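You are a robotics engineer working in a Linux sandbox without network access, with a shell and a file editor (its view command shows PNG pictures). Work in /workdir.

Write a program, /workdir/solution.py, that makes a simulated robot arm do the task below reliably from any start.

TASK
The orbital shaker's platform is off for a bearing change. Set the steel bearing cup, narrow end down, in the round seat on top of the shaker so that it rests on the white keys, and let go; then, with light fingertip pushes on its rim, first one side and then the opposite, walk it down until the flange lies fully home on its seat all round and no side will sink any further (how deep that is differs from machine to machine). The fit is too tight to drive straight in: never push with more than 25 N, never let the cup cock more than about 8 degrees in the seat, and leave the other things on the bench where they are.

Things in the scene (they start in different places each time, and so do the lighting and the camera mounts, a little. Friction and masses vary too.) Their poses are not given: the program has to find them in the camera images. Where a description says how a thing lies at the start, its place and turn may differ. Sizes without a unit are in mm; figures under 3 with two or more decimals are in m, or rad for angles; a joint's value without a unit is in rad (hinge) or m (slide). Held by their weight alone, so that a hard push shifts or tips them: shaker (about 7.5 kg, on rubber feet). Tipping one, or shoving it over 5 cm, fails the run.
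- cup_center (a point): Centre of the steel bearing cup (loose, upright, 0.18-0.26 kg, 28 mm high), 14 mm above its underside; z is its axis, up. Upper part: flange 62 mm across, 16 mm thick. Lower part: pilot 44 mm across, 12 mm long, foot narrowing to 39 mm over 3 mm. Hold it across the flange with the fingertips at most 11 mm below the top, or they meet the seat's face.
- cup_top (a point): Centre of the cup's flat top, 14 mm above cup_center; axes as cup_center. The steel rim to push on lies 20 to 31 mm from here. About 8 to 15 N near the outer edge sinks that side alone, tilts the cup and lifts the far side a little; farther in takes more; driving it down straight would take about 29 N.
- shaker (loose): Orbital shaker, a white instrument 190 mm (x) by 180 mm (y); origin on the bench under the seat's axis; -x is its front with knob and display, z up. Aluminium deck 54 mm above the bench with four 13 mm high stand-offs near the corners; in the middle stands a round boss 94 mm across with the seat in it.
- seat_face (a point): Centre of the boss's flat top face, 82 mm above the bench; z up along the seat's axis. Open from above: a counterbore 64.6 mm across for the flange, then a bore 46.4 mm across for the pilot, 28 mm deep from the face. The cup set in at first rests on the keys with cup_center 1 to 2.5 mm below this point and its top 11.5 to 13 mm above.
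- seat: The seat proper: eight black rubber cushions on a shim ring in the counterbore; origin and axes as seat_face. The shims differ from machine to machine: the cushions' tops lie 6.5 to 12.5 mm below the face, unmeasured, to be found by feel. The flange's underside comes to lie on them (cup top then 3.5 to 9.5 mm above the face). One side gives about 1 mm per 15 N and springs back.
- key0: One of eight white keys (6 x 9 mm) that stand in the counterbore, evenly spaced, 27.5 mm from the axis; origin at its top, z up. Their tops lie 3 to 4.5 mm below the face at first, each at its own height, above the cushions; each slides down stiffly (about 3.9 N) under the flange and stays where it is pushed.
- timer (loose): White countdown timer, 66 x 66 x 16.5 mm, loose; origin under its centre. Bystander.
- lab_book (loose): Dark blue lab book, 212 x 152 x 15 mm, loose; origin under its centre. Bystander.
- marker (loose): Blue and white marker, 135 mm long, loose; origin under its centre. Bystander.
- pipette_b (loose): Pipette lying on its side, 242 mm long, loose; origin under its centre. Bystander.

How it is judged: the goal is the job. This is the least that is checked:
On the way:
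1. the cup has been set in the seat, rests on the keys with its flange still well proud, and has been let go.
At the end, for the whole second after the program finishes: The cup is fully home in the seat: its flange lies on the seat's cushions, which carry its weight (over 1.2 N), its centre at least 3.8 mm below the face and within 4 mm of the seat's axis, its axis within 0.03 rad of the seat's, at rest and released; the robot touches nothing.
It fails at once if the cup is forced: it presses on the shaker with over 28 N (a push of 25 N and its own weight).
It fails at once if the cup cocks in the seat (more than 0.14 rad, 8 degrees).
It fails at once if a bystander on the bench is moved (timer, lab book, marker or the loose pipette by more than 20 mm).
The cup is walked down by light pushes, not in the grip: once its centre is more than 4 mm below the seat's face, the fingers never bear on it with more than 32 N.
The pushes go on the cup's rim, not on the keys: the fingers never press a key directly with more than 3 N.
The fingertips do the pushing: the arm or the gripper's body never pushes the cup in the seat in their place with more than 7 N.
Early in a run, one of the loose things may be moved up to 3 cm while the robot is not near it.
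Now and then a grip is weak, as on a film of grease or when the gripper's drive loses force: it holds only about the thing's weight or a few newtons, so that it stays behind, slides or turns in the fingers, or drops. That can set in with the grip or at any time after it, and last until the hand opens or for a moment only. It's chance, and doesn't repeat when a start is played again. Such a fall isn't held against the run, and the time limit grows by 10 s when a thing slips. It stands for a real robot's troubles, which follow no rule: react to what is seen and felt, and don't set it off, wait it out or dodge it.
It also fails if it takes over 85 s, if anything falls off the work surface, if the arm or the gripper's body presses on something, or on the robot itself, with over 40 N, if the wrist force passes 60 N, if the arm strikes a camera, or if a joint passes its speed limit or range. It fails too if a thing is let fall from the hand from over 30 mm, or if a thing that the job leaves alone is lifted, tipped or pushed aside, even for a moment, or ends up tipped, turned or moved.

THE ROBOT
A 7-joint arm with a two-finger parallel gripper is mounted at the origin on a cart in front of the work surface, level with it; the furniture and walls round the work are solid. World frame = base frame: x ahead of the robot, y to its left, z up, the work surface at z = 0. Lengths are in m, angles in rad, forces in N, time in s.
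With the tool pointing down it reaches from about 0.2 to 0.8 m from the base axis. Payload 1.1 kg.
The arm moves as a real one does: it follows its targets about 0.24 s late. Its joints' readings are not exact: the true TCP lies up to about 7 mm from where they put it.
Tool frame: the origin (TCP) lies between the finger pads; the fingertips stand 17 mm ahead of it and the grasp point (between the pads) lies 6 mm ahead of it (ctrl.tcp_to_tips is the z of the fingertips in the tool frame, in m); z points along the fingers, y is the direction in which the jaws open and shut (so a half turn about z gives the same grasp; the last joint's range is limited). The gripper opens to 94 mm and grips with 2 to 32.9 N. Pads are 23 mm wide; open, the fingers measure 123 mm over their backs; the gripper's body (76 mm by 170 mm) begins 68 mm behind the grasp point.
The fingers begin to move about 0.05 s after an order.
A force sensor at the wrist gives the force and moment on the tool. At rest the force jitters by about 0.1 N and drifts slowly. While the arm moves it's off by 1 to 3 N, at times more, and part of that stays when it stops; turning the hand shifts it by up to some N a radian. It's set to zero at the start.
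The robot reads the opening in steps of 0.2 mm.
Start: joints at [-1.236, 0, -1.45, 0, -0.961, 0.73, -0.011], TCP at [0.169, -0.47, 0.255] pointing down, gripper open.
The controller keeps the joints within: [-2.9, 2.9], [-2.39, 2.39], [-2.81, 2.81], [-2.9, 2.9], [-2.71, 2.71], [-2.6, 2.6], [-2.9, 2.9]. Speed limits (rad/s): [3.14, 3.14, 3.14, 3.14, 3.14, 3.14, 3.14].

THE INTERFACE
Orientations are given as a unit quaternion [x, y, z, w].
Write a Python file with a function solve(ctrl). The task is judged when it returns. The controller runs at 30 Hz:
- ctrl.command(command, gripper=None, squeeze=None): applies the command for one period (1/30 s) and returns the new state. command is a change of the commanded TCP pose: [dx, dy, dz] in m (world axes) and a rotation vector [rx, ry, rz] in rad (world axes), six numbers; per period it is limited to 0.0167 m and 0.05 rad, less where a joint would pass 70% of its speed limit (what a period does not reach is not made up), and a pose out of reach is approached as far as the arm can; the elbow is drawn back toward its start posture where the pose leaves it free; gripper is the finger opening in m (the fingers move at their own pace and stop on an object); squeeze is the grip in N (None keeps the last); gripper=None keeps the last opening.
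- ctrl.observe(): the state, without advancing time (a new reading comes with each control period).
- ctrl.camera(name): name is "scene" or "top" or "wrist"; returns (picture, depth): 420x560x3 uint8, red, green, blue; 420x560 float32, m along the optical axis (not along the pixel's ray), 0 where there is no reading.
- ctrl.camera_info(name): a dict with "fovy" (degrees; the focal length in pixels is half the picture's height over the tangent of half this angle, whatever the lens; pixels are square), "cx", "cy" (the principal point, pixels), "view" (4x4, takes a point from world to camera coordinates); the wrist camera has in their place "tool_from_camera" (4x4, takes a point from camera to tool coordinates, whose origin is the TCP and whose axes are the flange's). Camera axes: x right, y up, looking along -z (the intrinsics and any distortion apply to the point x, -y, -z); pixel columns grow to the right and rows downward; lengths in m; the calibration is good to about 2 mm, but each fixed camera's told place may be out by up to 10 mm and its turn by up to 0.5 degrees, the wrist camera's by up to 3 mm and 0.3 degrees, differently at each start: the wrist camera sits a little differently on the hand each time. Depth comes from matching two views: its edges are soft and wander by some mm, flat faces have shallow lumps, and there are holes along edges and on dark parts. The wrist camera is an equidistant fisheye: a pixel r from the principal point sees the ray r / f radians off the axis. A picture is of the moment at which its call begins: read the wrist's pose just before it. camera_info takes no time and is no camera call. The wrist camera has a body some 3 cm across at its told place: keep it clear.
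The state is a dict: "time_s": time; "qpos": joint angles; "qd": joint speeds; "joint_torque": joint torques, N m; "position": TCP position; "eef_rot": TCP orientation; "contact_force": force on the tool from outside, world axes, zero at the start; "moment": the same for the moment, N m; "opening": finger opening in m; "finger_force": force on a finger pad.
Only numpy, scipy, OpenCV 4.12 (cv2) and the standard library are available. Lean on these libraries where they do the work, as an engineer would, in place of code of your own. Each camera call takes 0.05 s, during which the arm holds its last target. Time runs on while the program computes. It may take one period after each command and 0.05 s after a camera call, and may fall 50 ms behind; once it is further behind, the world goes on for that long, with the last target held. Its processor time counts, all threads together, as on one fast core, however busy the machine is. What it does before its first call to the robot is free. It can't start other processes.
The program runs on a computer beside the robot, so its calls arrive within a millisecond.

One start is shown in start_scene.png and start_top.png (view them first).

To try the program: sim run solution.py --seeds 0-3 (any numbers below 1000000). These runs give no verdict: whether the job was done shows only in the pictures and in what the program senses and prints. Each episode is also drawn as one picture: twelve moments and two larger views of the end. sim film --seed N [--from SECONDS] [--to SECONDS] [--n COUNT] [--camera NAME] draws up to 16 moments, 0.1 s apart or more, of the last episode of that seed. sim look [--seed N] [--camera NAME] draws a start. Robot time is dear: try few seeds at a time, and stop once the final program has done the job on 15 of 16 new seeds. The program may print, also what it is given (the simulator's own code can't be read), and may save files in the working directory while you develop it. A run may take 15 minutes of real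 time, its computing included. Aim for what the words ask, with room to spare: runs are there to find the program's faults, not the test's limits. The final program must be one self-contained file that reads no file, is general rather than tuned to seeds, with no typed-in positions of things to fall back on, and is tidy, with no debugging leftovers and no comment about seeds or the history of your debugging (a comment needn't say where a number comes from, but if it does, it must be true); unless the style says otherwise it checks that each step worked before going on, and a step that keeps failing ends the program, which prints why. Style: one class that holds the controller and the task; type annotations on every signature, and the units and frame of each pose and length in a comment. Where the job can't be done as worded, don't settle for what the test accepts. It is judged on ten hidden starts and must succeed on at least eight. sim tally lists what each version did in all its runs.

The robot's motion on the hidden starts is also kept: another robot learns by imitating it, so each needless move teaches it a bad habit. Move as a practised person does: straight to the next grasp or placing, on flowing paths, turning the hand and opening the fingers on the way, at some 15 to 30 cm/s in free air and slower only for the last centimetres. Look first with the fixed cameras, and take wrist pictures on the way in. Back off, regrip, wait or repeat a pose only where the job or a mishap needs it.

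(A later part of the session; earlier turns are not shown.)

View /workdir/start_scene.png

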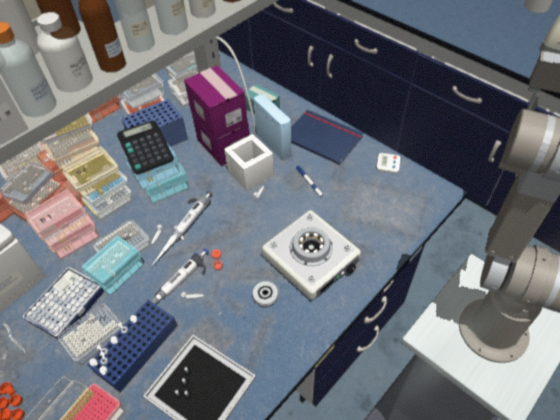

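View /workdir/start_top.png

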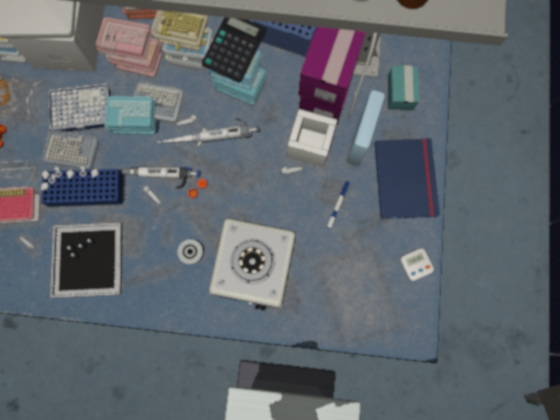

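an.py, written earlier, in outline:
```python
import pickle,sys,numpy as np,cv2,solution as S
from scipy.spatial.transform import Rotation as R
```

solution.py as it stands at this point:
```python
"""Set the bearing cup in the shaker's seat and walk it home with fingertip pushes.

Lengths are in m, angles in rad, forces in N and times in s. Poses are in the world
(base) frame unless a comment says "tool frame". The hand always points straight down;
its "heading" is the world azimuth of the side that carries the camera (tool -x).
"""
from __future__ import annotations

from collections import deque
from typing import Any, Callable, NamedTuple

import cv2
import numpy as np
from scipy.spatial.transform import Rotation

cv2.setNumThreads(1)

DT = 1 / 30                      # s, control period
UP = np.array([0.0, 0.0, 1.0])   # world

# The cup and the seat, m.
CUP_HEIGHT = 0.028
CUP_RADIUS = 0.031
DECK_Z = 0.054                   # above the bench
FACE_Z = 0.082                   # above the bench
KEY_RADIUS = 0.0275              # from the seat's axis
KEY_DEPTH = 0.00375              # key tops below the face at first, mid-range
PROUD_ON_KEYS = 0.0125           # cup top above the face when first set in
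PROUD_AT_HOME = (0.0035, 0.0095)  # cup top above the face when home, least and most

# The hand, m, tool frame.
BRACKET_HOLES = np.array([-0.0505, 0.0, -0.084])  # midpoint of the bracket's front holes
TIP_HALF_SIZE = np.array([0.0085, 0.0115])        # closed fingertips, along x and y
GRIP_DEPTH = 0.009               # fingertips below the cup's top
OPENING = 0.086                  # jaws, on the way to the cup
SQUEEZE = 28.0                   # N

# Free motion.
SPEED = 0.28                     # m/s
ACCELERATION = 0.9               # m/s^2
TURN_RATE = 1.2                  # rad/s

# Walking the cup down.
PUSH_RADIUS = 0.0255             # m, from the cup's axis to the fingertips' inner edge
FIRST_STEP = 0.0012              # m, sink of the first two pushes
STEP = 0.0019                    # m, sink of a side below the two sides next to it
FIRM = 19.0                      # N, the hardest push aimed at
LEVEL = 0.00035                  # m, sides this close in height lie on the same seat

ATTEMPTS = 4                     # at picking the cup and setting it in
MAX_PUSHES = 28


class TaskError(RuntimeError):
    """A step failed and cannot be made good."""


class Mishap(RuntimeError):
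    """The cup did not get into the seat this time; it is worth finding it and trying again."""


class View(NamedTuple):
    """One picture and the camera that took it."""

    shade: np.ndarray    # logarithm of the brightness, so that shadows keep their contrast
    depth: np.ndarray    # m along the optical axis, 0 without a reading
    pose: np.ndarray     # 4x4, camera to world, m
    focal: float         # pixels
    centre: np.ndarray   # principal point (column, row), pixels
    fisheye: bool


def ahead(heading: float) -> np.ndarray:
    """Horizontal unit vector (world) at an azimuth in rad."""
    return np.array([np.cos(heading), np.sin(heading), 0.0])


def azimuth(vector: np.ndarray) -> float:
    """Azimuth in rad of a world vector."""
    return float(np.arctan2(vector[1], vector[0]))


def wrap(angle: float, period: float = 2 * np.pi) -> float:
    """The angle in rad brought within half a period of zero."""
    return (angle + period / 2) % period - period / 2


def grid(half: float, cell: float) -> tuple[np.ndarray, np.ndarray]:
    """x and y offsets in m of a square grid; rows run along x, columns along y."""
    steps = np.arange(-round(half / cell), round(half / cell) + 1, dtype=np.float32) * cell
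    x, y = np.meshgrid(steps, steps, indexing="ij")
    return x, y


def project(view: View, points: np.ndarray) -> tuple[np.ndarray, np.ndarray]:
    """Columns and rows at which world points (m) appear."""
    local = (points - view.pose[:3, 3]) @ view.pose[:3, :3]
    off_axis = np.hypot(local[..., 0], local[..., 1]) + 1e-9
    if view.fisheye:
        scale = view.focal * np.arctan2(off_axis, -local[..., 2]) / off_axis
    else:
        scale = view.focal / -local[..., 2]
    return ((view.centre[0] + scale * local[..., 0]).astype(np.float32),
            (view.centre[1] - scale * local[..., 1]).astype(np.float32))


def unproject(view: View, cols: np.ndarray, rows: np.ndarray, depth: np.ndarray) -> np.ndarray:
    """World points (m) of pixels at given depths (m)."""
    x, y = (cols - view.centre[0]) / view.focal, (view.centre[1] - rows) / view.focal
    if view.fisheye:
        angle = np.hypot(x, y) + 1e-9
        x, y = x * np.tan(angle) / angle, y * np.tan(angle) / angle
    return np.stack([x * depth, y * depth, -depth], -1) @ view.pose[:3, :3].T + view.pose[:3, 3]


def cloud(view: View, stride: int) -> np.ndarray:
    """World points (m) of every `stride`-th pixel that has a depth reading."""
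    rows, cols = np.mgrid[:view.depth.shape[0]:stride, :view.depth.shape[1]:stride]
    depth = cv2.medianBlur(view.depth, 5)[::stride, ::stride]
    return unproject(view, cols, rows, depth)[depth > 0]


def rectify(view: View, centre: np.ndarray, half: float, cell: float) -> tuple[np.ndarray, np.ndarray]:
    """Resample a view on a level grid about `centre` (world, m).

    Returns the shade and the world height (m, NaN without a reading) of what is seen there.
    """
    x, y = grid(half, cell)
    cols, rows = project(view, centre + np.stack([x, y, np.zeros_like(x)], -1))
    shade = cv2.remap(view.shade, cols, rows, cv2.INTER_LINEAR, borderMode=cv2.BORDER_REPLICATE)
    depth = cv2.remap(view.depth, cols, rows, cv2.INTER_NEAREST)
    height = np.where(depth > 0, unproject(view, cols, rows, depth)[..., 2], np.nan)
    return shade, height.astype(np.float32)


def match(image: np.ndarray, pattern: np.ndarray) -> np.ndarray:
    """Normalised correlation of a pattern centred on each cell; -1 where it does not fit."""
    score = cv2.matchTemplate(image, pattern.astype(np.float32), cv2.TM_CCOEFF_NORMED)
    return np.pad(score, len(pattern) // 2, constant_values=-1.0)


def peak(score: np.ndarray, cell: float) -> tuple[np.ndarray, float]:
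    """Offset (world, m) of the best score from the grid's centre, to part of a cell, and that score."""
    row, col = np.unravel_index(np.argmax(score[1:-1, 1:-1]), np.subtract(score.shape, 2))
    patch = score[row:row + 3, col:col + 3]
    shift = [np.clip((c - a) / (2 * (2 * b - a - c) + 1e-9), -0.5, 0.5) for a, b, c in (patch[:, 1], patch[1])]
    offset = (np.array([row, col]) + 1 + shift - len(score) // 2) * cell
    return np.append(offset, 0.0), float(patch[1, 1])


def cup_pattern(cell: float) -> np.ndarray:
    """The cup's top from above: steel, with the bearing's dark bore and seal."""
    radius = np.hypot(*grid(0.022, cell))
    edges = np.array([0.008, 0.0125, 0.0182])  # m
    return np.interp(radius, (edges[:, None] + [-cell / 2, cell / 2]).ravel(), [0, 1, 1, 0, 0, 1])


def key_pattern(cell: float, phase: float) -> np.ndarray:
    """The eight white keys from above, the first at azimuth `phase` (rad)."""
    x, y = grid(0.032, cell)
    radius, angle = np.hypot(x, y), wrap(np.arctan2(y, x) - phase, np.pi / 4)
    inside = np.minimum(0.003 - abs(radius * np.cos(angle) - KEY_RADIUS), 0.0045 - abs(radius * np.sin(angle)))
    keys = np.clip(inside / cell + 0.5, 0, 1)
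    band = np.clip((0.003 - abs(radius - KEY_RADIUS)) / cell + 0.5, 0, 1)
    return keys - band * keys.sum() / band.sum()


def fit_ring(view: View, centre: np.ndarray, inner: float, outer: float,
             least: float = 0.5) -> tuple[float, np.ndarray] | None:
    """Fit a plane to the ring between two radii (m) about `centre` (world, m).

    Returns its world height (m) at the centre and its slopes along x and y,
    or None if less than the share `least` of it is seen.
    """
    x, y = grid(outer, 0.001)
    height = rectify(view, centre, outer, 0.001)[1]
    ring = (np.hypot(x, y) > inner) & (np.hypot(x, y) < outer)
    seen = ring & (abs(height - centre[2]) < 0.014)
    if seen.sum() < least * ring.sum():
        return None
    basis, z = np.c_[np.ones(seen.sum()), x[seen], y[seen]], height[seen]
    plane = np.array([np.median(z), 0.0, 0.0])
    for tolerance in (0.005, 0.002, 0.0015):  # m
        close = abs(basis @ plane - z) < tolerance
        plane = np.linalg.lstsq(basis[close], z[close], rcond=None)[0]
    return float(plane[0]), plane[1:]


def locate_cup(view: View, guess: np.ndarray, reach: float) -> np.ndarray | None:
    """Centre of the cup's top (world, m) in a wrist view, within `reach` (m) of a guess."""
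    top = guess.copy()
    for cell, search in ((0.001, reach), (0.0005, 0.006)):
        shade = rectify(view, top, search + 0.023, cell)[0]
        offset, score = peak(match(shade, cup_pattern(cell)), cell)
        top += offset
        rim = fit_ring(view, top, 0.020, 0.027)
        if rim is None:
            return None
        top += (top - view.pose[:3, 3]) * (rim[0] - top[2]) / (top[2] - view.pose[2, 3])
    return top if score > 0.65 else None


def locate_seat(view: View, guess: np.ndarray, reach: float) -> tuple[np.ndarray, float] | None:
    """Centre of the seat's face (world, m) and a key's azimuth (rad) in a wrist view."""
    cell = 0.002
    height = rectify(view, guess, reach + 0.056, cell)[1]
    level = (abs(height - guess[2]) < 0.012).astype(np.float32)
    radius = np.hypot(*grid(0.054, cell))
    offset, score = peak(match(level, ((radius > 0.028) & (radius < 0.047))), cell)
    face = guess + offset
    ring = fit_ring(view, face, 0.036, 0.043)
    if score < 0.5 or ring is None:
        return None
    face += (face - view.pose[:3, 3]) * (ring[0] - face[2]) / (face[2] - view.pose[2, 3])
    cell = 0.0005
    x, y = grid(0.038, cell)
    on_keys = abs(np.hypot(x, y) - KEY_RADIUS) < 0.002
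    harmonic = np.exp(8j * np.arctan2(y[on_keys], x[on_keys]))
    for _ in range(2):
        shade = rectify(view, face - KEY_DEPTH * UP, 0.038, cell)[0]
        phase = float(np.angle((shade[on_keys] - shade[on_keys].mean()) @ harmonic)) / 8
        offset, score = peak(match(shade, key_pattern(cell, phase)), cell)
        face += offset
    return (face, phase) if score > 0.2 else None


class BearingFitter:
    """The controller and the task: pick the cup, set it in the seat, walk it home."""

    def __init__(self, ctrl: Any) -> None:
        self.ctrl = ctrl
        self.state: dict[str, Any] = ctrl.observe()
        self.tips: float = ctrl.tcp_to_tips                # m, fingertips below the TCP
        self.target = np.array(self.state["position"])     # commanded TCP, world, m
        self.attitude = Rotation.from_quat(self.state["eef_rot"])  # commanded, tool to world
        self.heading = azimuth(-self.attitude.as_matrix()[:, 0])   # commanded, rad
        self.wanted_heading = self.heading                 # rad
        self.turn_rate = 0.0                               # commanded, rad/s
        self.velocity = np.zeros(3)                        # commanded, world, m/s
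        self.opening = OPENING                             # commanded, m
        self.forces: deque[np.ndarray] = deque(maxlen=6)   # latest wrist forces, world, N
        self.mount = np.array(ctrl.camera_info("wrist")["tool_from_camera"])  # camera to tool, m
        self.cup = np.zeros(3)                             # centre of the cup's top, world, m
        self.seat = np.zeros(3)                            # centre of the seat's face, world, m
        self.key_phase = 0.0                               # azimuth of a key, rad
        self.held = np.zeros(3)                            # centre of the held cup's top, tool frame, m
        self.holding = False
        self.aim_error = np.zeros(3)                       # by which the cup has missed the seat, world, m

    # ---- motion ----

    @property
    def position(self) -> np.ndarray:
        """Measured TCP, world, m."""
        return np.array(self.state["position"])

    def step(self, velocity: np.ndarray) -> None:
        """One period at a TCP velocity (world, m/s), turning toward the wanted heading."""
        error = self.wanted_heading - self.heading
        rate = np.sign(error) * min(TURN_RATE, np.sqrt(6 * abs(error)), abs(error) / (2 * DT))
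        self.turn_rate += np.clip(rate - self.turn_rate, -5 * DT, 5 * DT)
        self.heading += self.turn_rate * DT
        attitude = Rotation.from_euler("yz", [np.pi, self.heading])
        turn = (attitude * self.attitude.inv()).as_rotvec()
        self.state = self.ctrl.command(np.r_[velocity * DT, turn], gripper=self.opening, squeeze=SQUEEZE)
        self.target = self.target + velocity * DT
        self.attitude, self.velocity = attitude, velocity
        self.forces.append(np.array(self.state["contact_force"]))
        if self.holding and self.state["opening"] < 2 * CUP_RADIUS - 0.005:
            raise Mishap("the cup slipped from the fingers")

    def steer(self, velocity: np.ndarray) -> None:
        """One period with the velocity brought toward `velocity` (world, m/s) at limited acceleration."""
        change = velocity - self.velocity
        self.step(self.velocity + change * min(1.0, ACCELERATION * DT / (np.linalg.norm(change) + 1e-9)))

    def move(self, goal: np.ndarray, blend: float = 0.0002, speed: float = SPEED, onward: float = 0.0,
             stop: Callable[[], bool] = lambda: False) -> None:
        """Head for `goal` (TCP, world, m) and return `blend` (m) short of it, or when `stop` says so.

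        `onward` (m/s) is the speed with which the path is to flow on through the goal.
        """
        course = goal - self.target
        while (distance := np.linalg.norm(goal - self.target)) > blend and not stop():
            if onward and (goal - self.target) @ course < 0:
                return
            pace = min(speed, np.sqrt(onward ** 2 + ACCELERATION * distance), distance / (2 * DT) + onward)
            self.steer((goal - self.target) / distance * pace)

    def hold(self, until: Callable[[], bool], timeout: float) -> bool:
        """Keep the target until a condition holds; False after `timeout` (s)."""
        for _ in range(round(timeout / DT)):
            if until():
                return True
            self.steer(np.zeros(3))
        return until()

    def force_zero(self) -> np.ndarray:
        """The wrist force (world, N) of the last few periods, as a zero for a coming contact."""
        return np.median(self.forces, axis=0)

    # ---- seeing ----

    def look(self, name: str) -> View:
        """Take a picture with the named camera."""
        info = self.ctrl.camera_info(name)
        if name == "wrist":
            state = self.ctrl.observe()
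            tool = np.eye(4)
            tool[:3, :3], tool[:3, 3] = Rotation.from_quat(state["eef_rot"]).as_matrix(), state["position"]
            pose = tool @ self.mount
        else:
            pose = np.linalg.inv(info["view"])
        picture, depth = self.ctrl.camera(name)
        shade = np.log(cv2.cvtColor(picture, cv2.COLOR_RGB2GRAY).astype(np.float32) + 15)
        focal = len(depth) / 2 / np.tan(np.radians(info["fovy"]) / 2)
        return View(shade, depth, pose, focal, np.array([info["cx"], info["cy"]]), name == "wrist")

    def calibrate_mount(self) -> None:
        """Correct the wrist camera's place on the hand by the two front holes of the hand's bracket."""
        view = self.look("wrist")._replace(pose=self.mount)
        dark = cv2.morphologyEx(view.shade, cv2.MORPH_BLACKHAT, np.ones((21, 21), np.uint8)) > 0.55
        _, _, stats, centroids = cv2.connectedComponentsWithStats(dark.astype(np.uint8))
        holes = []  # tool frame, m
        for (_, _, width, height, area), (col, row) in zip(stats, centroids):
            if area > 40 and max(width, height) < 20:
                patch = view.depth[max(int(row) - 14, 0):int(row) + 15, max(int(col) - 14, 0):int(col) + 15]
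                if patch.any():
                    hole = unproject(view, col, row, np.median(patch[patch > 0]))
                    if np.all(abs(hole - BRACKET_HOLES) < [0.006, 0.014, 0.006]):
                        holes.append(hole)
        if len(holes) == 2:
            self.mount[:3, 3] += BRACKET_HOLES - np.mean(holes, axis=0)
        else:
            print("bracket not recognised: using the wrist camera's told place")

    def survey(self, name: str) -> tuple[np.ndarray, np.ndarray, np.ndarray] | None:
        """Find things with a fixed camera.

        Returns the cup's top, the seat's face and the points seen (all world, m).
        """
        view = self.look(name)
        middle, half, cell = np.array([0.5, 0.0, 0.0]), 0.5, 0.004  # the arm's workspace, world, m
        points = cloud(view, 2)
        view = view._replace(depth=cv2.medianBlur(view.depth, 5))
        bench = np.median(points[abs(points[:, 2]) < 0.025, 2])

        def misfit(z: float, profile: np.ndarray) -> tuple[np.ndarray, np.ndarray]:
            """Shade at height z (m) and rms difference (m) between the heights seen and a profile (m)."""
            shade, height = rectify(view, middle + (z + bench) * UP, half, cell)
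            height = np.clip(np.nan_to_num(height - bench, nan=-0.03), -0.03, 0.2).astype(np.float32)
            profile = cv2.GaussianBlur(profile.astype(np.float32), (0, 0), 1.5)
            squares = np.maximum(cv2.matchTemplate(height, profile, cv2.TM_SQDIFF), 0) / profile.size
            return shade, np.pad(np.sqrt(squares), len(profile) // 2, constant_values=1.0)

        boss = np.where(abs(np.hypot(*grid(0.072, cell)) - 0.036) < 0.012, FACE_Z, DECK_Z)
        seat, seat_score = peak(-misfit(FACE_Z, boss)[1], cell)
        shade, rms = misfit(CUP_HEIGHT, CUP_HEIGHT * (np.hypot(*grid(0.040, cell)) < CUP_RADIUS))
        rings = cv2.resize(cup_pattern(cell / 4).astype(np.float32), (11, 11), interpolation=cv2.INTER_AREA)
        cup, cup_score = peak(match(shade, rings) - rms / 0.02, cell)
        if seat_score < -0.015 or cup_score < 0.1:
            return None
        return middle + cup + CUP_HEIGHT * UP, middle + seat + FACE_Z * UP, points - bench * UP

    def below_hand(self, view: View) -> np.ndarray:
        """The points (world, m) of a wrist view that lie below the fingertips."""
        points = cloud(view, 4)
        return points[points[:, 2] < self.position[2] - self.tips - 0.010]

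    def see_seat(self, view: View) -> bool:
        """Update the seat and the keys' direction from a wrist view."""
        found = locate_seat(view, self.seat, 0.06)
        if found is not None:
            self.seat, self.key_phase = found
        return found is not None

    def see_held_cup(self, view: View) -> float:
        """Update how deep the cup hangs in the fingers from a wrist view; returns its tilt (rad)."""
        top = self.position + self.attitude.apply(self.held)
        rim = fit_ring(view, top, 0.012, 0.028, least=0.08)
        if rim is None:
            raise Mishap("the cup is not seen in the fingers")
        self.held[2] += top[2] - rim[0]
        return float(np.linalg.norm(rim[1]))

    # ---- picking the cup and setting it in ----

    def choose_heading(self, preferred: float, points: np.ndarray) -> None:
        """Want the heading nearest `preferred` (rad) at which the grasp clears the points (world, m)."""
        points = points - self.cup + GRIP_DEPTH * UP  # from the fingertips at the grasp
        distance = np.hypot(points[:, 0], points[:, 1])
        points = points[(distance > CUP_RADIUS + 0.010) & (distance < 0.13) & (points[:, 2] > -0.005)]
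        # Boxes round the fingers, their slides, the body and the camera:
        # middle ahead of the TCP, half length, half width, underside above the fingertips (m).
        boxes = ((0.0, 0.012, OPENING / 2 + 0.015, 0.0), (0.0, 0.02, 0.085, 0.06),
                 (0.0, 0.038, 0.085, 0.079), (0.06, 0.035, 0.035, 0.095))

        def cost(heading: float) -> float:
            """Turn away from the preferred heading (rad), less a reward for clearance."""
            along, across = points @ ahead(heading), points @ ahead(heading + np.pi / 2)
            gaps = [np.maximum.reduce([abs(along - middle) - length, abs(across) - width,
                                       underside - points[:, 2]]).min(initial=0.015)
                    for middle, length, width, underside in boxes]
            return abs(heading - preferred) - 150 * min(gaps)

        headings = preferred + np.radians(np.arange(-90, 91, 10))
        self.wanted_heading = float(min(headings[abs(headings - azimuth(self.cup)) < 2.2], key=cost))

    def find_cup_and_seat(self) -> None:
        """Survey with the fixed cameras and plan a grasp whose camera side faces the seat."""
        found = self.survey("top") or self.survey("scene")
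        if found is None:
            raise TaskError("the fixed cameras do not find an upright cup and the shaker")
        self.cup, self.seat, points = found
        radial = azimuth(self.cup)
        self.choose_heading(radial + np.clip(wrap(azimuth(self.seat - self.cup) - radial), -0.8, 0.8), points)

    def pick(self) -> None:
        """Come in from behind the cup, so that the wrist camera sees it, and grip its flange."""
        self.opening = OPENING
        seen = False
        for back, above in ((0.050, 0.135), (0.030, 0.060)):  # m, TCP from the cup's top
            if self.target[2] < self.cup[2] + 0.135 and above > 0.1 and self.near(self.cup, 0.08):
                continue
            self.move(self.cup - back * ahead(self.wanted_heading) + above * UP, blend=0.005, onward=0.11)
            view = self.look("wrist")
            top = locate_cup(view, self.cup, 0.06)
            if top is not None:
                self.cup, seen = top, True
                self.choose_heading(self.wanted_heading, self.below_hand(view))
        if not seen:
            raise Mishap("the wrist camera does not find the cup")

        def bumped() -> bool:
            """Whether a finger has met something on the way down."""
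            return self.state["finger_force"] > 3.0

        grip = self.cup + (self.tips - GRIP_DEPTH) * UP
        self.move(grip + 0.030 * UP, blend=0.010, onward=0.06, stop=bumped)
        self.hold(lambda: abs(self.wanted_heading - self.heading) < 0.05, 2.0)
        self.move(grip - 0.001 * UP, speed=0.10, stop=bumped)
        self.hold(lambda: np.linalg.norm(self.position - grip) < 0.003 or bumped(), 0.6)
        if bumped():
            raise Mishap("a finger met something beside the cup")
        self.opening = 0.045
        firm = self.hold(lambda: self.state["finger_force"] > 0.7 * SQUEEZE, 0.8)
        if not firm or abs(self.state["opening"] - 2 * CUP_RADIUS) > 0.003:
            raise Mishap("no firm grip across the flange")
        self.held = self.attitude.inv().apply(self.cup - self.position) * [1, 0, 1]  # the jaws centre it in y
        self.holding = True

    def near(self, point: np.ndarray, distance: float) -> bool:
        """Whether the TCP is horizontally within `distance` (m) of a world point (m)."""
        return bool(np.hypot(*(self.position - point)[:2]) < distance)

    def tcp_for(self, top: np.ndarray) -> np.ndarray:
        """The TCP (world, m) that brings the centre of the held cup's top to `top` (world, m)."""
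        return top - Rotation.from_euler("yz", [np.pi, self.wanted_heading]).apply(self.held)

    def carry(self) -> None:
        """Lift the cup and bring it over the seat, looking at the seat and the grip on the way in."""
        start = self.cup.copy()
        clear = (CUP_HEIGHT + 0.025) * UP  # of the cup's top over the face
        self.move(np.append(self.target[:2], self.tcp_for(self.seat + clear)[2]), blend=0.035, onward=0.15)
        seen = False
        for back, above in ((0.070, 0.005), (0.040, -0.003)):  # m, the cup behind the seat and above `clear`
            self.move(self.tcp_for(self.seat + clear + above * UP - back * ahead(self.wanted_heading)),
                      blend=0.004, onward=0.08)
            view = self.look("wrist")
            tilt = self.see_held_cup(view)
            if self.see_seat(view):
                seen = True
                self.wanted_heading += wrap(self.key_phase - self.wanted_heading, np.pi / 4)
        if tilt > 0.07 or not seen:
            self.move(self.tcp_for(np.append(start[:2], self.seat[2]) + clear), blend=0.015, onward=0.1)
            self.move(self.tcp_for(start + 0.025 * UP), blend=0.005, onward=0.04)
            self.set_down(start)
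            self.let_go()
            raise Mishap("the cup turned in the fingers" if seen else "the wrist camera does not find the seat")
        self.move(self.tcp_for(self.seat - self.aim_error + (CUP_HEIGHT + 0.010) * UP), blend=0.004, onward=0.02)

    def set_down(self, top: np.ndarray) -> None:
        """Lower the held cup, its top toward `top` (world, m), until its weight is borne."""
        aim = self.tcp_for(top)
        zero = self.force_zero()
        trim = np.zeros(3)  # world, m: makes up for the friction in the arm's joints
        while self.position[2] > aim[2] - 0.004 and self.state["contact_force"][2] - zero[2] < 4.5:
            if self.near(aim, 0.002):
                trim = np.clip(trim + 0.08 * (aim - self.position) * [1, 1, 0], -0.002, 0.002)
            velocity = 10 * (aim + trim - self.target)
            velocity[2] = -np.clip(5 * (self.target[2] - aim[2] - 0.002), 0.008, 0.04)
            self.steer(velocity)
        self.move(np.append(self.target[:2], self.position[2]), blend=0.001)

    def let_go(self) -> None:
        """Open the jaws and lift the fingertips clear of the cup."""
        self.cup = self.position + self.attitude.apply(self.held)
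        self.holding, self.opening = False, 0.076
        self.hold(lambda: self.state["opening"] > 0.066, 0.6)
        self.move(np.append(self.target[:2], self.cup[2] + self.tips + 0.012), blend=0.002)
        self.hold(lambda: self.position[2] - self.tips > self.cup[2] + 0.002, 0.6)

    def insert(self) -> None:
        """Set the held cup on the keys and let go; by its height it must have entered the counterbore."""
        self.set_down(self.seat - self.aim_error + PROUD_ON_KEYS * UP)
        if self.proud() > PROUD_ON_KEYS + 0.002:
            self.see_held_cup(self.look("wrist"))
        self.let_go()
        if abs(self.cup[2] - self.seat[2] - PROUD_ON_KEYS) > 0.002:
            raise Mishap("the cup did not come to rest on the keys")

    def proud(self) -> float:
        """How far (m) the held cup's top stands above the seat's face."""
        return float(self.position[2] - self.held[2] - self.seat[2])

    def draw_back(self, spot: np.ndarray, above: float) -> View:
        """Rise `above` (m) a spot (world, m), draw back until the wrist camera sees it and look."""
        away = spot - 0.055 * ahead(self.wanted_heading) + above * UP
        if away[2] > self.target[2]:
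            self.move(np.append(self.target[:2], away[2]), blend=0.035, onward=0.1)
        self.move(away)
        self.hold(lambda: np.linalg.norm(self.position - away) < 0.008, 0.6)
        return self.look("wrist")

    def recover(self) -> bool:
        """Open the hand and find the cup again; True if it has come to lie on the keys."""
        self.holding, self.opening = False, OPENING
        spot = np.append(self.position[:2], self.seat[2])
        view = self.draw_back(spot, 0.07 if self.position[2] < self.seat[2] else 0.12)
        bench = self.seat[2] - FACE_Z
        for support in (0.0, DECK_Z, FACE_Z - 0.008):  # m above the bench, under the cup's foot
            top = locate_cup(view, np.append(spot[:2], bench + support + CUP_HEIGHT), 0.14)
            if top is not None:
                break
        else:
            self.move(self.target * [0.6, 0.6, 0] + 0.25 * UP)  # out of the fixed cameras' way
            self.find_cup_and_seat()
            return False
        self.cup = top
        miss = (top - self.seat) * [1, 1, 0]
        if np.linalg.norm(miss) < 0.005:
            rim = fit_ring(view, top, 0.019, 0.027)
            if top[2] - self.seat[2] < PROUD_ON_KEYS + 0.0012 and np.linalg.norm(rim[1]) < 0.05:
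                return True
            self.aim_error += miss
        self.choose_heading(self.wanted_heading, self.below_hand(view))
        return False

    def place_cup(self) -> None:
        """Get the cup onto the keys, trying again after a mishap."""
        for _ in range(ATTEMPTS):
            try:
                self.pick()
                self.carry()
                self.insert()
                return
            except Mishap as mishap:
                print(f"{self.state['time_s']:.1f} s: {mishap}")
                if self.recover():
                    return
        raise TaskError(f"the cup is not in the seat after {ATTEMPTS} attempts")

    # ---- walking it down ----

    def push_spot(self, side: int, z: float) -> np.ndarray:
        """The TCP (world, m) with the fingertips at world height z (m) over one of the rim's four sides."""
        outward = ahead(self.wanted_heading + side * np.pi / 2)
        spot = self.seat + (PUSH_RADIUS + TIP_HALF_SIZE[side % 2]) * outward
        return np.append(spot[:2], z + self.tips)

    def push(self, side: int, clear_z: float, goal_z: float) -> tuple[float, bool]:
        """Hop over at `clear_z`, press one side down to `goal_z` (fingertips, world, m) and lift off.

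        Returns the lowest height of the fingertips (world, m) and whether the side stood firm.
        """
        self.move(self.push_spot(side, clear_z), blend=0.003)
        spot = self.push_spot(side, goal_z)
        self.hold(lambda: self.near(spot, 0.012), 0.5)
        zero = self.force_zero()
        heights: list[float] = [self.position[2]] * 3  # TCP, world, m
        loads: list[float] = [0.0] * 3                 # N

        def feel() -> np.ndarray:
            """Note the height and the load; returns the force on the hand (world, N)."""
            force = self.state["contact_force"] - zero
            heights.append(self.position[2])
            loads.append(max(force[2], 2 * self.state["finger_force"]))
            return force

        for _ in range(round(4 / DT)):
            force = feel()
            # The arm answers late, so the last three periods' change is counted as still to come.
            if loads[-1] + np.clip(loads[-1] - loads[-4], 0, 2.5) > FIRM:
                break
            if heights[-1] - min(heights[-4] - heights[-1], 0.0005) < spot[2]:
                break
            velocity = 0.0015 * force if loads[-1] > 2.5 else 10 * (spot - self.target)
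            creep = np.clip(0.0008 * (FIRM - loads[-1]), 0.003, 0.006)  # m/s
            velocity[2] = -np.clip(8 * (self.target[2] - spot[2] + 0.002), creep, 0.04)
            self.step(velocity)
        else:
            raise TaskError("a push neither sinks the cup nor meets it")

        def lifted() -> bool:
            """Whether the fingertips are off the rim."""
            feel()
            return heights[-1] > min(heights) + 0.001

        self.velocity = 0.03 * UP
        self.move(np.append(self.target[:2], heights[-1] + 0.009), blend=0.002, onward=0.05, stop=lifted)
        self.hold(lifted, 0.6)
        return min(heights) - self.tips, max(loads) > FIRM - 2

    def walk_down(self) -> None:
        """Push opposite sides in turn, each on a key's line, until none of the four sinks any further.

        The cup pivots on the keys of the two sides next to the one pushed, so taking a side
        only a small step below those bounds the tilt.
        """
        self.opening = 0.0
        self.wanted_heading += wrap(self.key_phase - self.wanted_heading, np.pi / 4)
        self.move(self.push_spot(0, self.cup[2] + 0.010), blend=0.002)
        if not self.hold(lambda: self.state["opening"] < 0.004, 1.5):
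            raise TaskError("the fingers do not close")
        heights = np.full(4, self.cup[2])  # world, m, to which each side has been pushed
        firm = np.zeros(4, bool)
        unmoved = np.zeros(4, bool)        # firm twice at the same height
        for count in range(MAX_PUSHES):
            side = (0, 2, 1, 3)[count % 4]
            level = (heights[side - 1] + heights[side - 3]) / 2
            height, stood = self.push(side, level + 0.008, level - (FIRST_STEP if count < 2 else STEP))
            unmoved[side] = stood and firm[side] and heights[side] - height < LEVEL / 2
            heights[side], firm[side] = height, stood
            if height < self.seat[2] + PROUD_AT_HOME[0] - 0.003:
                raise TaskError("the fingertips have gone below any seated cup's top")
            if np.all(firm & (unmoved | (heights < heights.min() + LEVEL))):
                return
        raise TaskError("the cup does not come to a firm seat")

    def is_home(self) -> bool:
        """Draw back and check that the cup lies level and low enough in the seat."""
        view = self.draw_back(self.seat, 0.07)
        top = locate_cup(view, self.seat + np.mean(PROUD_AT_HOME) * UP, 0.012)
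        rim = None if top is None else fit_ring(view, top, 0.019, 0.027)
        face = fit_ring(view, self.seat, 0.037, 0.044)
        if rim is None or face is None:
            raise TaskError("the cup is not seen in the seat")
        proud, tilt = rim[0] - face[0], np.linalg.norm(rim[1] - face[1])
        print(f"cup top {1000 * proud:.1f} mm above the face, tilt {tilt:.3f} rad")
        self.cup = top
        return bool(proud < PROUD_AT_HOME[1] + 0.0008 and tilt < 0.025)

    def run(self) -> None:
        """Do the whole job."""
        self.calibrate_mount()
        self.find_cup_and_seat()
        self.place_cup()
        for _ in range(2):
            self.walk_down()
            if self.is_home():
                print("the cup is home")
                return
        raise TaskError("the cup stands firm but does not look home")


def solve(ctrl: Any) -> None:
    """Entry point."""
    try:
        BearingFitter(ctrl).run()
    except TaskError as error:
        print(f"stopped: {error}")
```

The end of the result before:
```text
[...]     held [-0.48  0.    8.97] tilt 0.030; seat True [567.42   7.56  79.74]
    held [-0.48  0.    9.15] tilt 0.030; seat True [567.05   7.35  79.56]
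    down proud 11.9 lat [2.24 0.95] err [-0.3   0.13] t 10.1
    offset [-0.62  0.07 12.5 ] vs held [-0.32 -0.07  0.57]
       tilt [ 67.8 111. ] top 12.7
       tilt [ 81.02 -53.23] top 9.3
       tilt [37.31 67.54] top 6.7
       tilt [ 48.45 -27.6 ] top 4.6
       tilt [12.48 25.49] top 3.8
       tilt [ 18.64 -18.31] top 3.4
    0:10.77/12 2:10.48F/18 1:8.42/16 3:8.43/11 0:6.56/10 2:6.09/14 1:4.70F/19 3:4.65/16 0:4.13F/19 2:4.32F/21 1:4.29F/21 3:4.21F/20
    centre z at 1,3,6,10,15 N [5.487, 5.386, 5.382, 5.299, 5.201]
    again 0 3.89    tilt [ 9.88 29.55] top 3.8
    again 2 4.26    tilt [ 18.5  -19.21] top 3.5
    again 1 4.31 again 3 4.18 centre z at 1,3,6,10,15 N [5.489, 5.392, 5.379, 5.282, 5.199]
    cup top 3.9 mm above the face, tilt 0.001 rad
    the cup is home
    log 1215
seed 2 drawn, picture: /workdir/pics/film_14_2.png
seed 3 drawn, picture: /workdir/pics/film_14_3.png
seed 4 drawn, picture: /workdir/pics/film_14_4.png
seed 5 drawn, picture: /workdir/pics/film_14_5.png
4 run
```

```bash
cd /workdir; cat > ih.py <<'E'
from an import *
rows=[]
for name in sys.argv[1:]:
    d=pickle.load(open(f'data/r{name}.pkl','rb'))
    held=[e for e in d['ev'] if e[0]=='see_held_cup'];r=[];r2=[]
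    for p,e in zip([p for p in d['pics'] if p[0]=='carry'],held):
        v=view(d,p);F=np.diag([-1.,1,-1,1]);v=v._replace(pose=F@d['mount']);c=F[:3,:3]@e[7]
        sh,h=S.rectify(v,c,.04,.0002)
        print(name,c*1e3,S.fit_ring(v,c,.012,.028,.05)[1]*1e3,S.fit_ring(v,c,.019,.027,.05)[1]*1e3)
        im=cv2.cvtColor(np.clip((sh-3)/2.6*255,0,255).astype('u1'),cv2.COLOR_GRAY2BGR)
        for rr in(18.2,31):
            for a in np.arange(0,6.28,.1):cv2.circle(im,(int(200+rr*5*np.cos(a)),int(200+rr*5*np.sin(a))),0,(0,0,255))
        hh=cv2.applyColorMap(np.clip(np.nan_to_num(h-c[2],nan=-1)/.008*255+128,0,255).astype('u1'),cv2.COLORMAP_TURBO)
        r+=[im[::-1,::-1],hh[::-1,::-1]]
    rows.append(np.hstack(r))
cv2.imwrite('c.png',np.vstack(rows))
E
python3 ih.py 8762 6721 7093 1215
```

View /workdir/c.png

```text
8762 [-0.25  0.   -8.36] [-6.66  2.83] [-7.76  3.77]
8762 [-0.25  0.   -8.2 ] [-10.82  11.66] [-12.09  12.97]
6721 [ 0.19  0.   -8.71] [-8.1  10.25] [-12.24  26.33]
6721 [ 0.19  0.   -8.94] [-3.23  1.66] [-9.76 29.86]
7093 [-0.43  0.   -9.24] [-18.4  -31.53] [-19.9  -11.16]
7093 [-0.43  0.   -9.55] [-19.67 -45.21] [-20.84  -3.53]
1215 [ 0.48  0.   -8.97] [  7.3  -21.21] [ 7.92 -0.5 ]
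1215 [ 0.48  0.   -9.15] [  7.92 -19.75] [ 9.07 -0.61]
```

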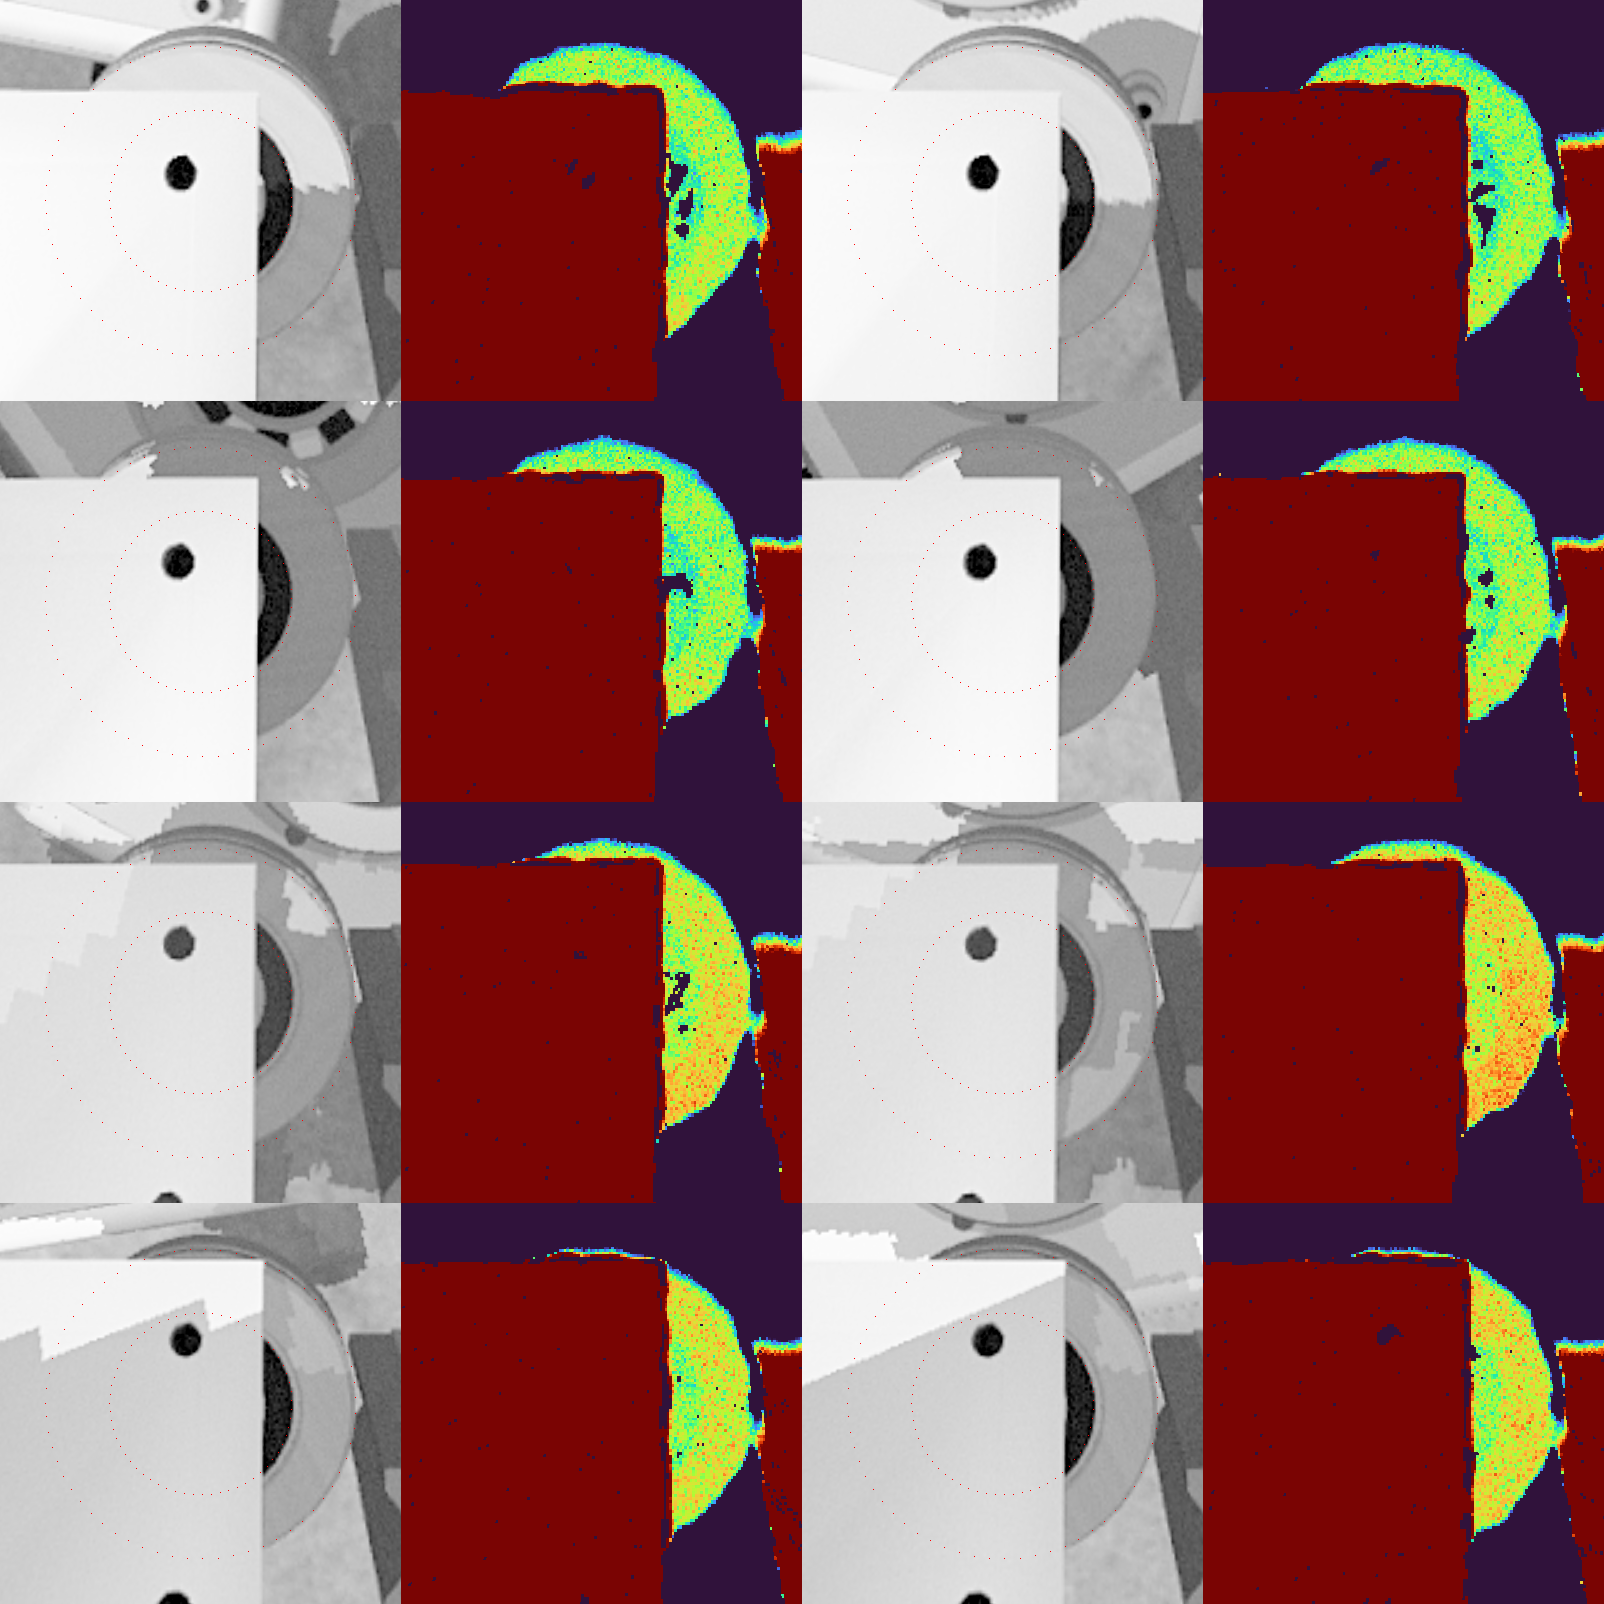

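```bash
cd /workdir; python3 - <<'E'
s=open('solution.py').read()
def rep(a,b):
    global s
    assert s.count(a)==1,a
    s=s.replace(a,b)
rep("0.0, -0.084])","0.0, -0.085])")
rep("FIRST_STEP = 0.0012","FIRST_STEP = 0.0008")
rep("STEP = 0.0019","STEP = 0.0017")
rep("FIRM = 19.0","FIRM = 18.5")
rep('''def cup_pattern(cell: float) -> np.ndarray:
    """The cup's top from above: steel, with the bearing's dark bore and seal."""
    radius = np.hypot(*grid(0.022, cell))''','''def cup_pattern(cell: float, half: float = 0.022) -> np.ndarray:
    """The middle of the cup's top from above (cell and half size in m): steel, with a dark bore and seal."""
    radius = np.hypot(*grid(half, cell))''')
rep("ravel(), [0, 1, 1, 0, 0, 1])","ravel(), [0, 1, 1, 0, 0, 1]).astype(np.float32)")
rep("cup_pattern(cell / 4).astype(np.float32)","cup_pattern(cell / 4)")
rep('''def fit_ring(view: View, centre: np.ndarray, inner: float, outer: float,
             least: float = 0.5) -> tuple[float, np.ndarray] | None:''','''def fit_ring(view: View, centre: np.ndarray, inner: float, outer: float) -> tuple[float, np.ndarray] | None:''')
rep('''    Returns its world height (m) at the centre and its slopes along x and y,
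    or None if less than the share `least` of it is seen.''','''    Returns its world height (m) at the centre and its slopes along x and y, or None if it is not seen.''')
rep("seen.sum() < least * ring.sum()","seen.sum() < 0.5 * ring.sum()")
rep('''def locate_seat(''','''def locate_held_cup(view: View, guess: np.ndarray) -> tuple[np.ndarray, float] | None:
    """Centre of the held cup's top (m) and its tilt between the jaws (rad), from the part beside the bracket.

    The view's pose, the guess and the result are in a level frame whose y is the jaws' direction.
    """
    cell, half = 0.0005, 0.028
    x, y = grid(half, cell)
    radius = np.hypot(x, y)
    height = rectify(view, guess, half, cell)[1]
    rim = (abs(radius - 0.023) < 0.004) & (abs(height - guess[2]) < 0.012)
    if rim.sum() < 200:
        return None
    slope, z = np.polyfit(x[rim], height[rim], 1)
    top = np.append(guess[:2], z)
    shade, height = rectify(view, top, half, cell)
    hidden = cv2.dilate((height > z + 0.02).astype(np.uint8), np.ones((3, 3), np.uint8))
    mask = ((hidden == 0) & (radius < 0.024)).astype(np.float32)
    score = cv2.matchTemplate(cup_pattern(cell, half + 0.004), shade, cv2.TM_CCOEFF_NORMED, mask=mask)
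    offset, best = peak(np.nan_to_num(score, posinf=0.0, neginf=0.0), cell)
    return (top - offset if best > 0.7 else top), abs(float(slope))


def locate_seat(''')
a=s.index("    def see_held_cup");b=s.index("    # ---- picking")
s=s[:a]+'''    def see_held_cup(self, view: View) -> float:
        """Update where the cup hangs in the fingers from a wrist view; returns its tilt (rad)."""
        flip = np.array([-1.0, 1.0, -1.0])  # between the tool frame and one with z up
        found = locate_held_cup(view._replace(pose=np.diag([*flip, 1.0]) @ self.mount), flip * self.held)
        if found is None:
            raise Mishap("the cup is not seen in the fingers")
        self.held = flip * found[0]
        return found[1]

'''+s[b:]
rep('''    def push(self, side: int, clear_z: float, goal_z: float) -> tuple[float, bool]:
        """Hop over at `clear_z`, press one side down to `goal_z` (fingertips, world, m) and lift off.

        Returns the lowest height of the fingertips (world, m) and whether the side stood firm.
        """
        self.move(self.push_spot(side, clear_z), blend=0.003)
        spot = self.push_spot(side, goal_z)
''','''    def push(self, side: int, level: float, sink: float, by_touch: bool) -> tuple[float, bool]:
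        """Hop over to one side, press it down to `sink` (m) below `level` (world height, m) and lift off.

        With `by_touch` the level is only a guess, and is replaced by the height at which the rim is met.
        Returns the lowest height of the fingertips (world, m) and whether the side stood firm.
        """
        self.move(self.push_spot(side, level + 0.008), blend=0.003)
        spot = self.push_spot(side, level + 0.001 if by_touch else level - sink)
''')
rep('''            # The arm answers late''','''            if by_touch and loads[-1] > 2.0:
                spot[2], by_touch = heights[-1] - sink, False
            # The arm answers late''')
rep("if heights[-1] - min(heights[-4] - heights[-1], 0.0005) < spot[2]:","if not by_touch and heights[-1] - min(heights[-4] - heights[-1], 0.0005) < spot[2]:")
rep('''            height, stood = self.push(side, level + 0.008, level - (FIRST_STEP if count < 2 else STEP))
''','''            height, stood = self.push(side, level, FIRST_STEP if count < 2 else STEP, by_touch=count == 0)
            if count == 0:
                heights[:] = height + FIRST_STEP
''')
open('solution.py','w').write(s)
E
cat > ih2.py <<'E'
from an import *
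op=S.peak
def pk(a,c):
    r=op(a,c);print(' [%.3f]'%r[1],end='');return r
S.peak=pk
for name in sys.argv[1:]:
    d=pickle.load(open(f'data/r{name}.pkl','rb'))
    held=[e for e in d['ev'] if e[0]=='pick'][-1][7]
    for p in [p for p in d['pics'] if p[0]=='carry']:
        v=view(d,p);F=np.diag([-1.,1,-1,1]);v=v._replace(pose=F@d['mount']);c=F[:3,:3]@held
        r=S.locate_held_cup(v,c);r2=S.locate_held_cup(v,c+[.002,0,.004]);print(name,(r[0]-c)*1e3,'%.3f'%r[1],(r2[0]-c)*1e3)
E
python3 ih2.py 8751 3327 8762 6721 7093 1215
```

```text
 [0.923] [0.926]8762 [ 0.13 -0.47  0.51] 0.007 [ 0.21 -0.49  0.67]
 [0.911] [0.921]8762 [ 0.14 -0.48  0.56] 0.004 [ 0.18 -0.49  0.7 ]
 [0.985] [0.983]6721 [ 1.45 -0.09  0.16] 0.004 [ 1.51 -0.08  0.28]
 [0.968] [0.968]6721 [ 1.48 -0.07  0.16] 0.009 [ 1.53 -0.07  0.27]
 [0.978] [0.968]7093 [ 1.58 -0.43  0.42] 0.023 [ 1.59 -0.43  0.44]
 [0.970] [0.968]7093 [ 1.63 -0.42  0.43] 0.017 [ 1.67 -0.41  0.5 ]
 [0.977] [0.976]1215 [-0.33 -0.39  0.59] 0.006 [-0.32 -0.39  0.61]
 [0.978] [0.977]1215 [-0.33 -0.39  0.52] 0.001 [-0.32 -0.39  0.54]
```

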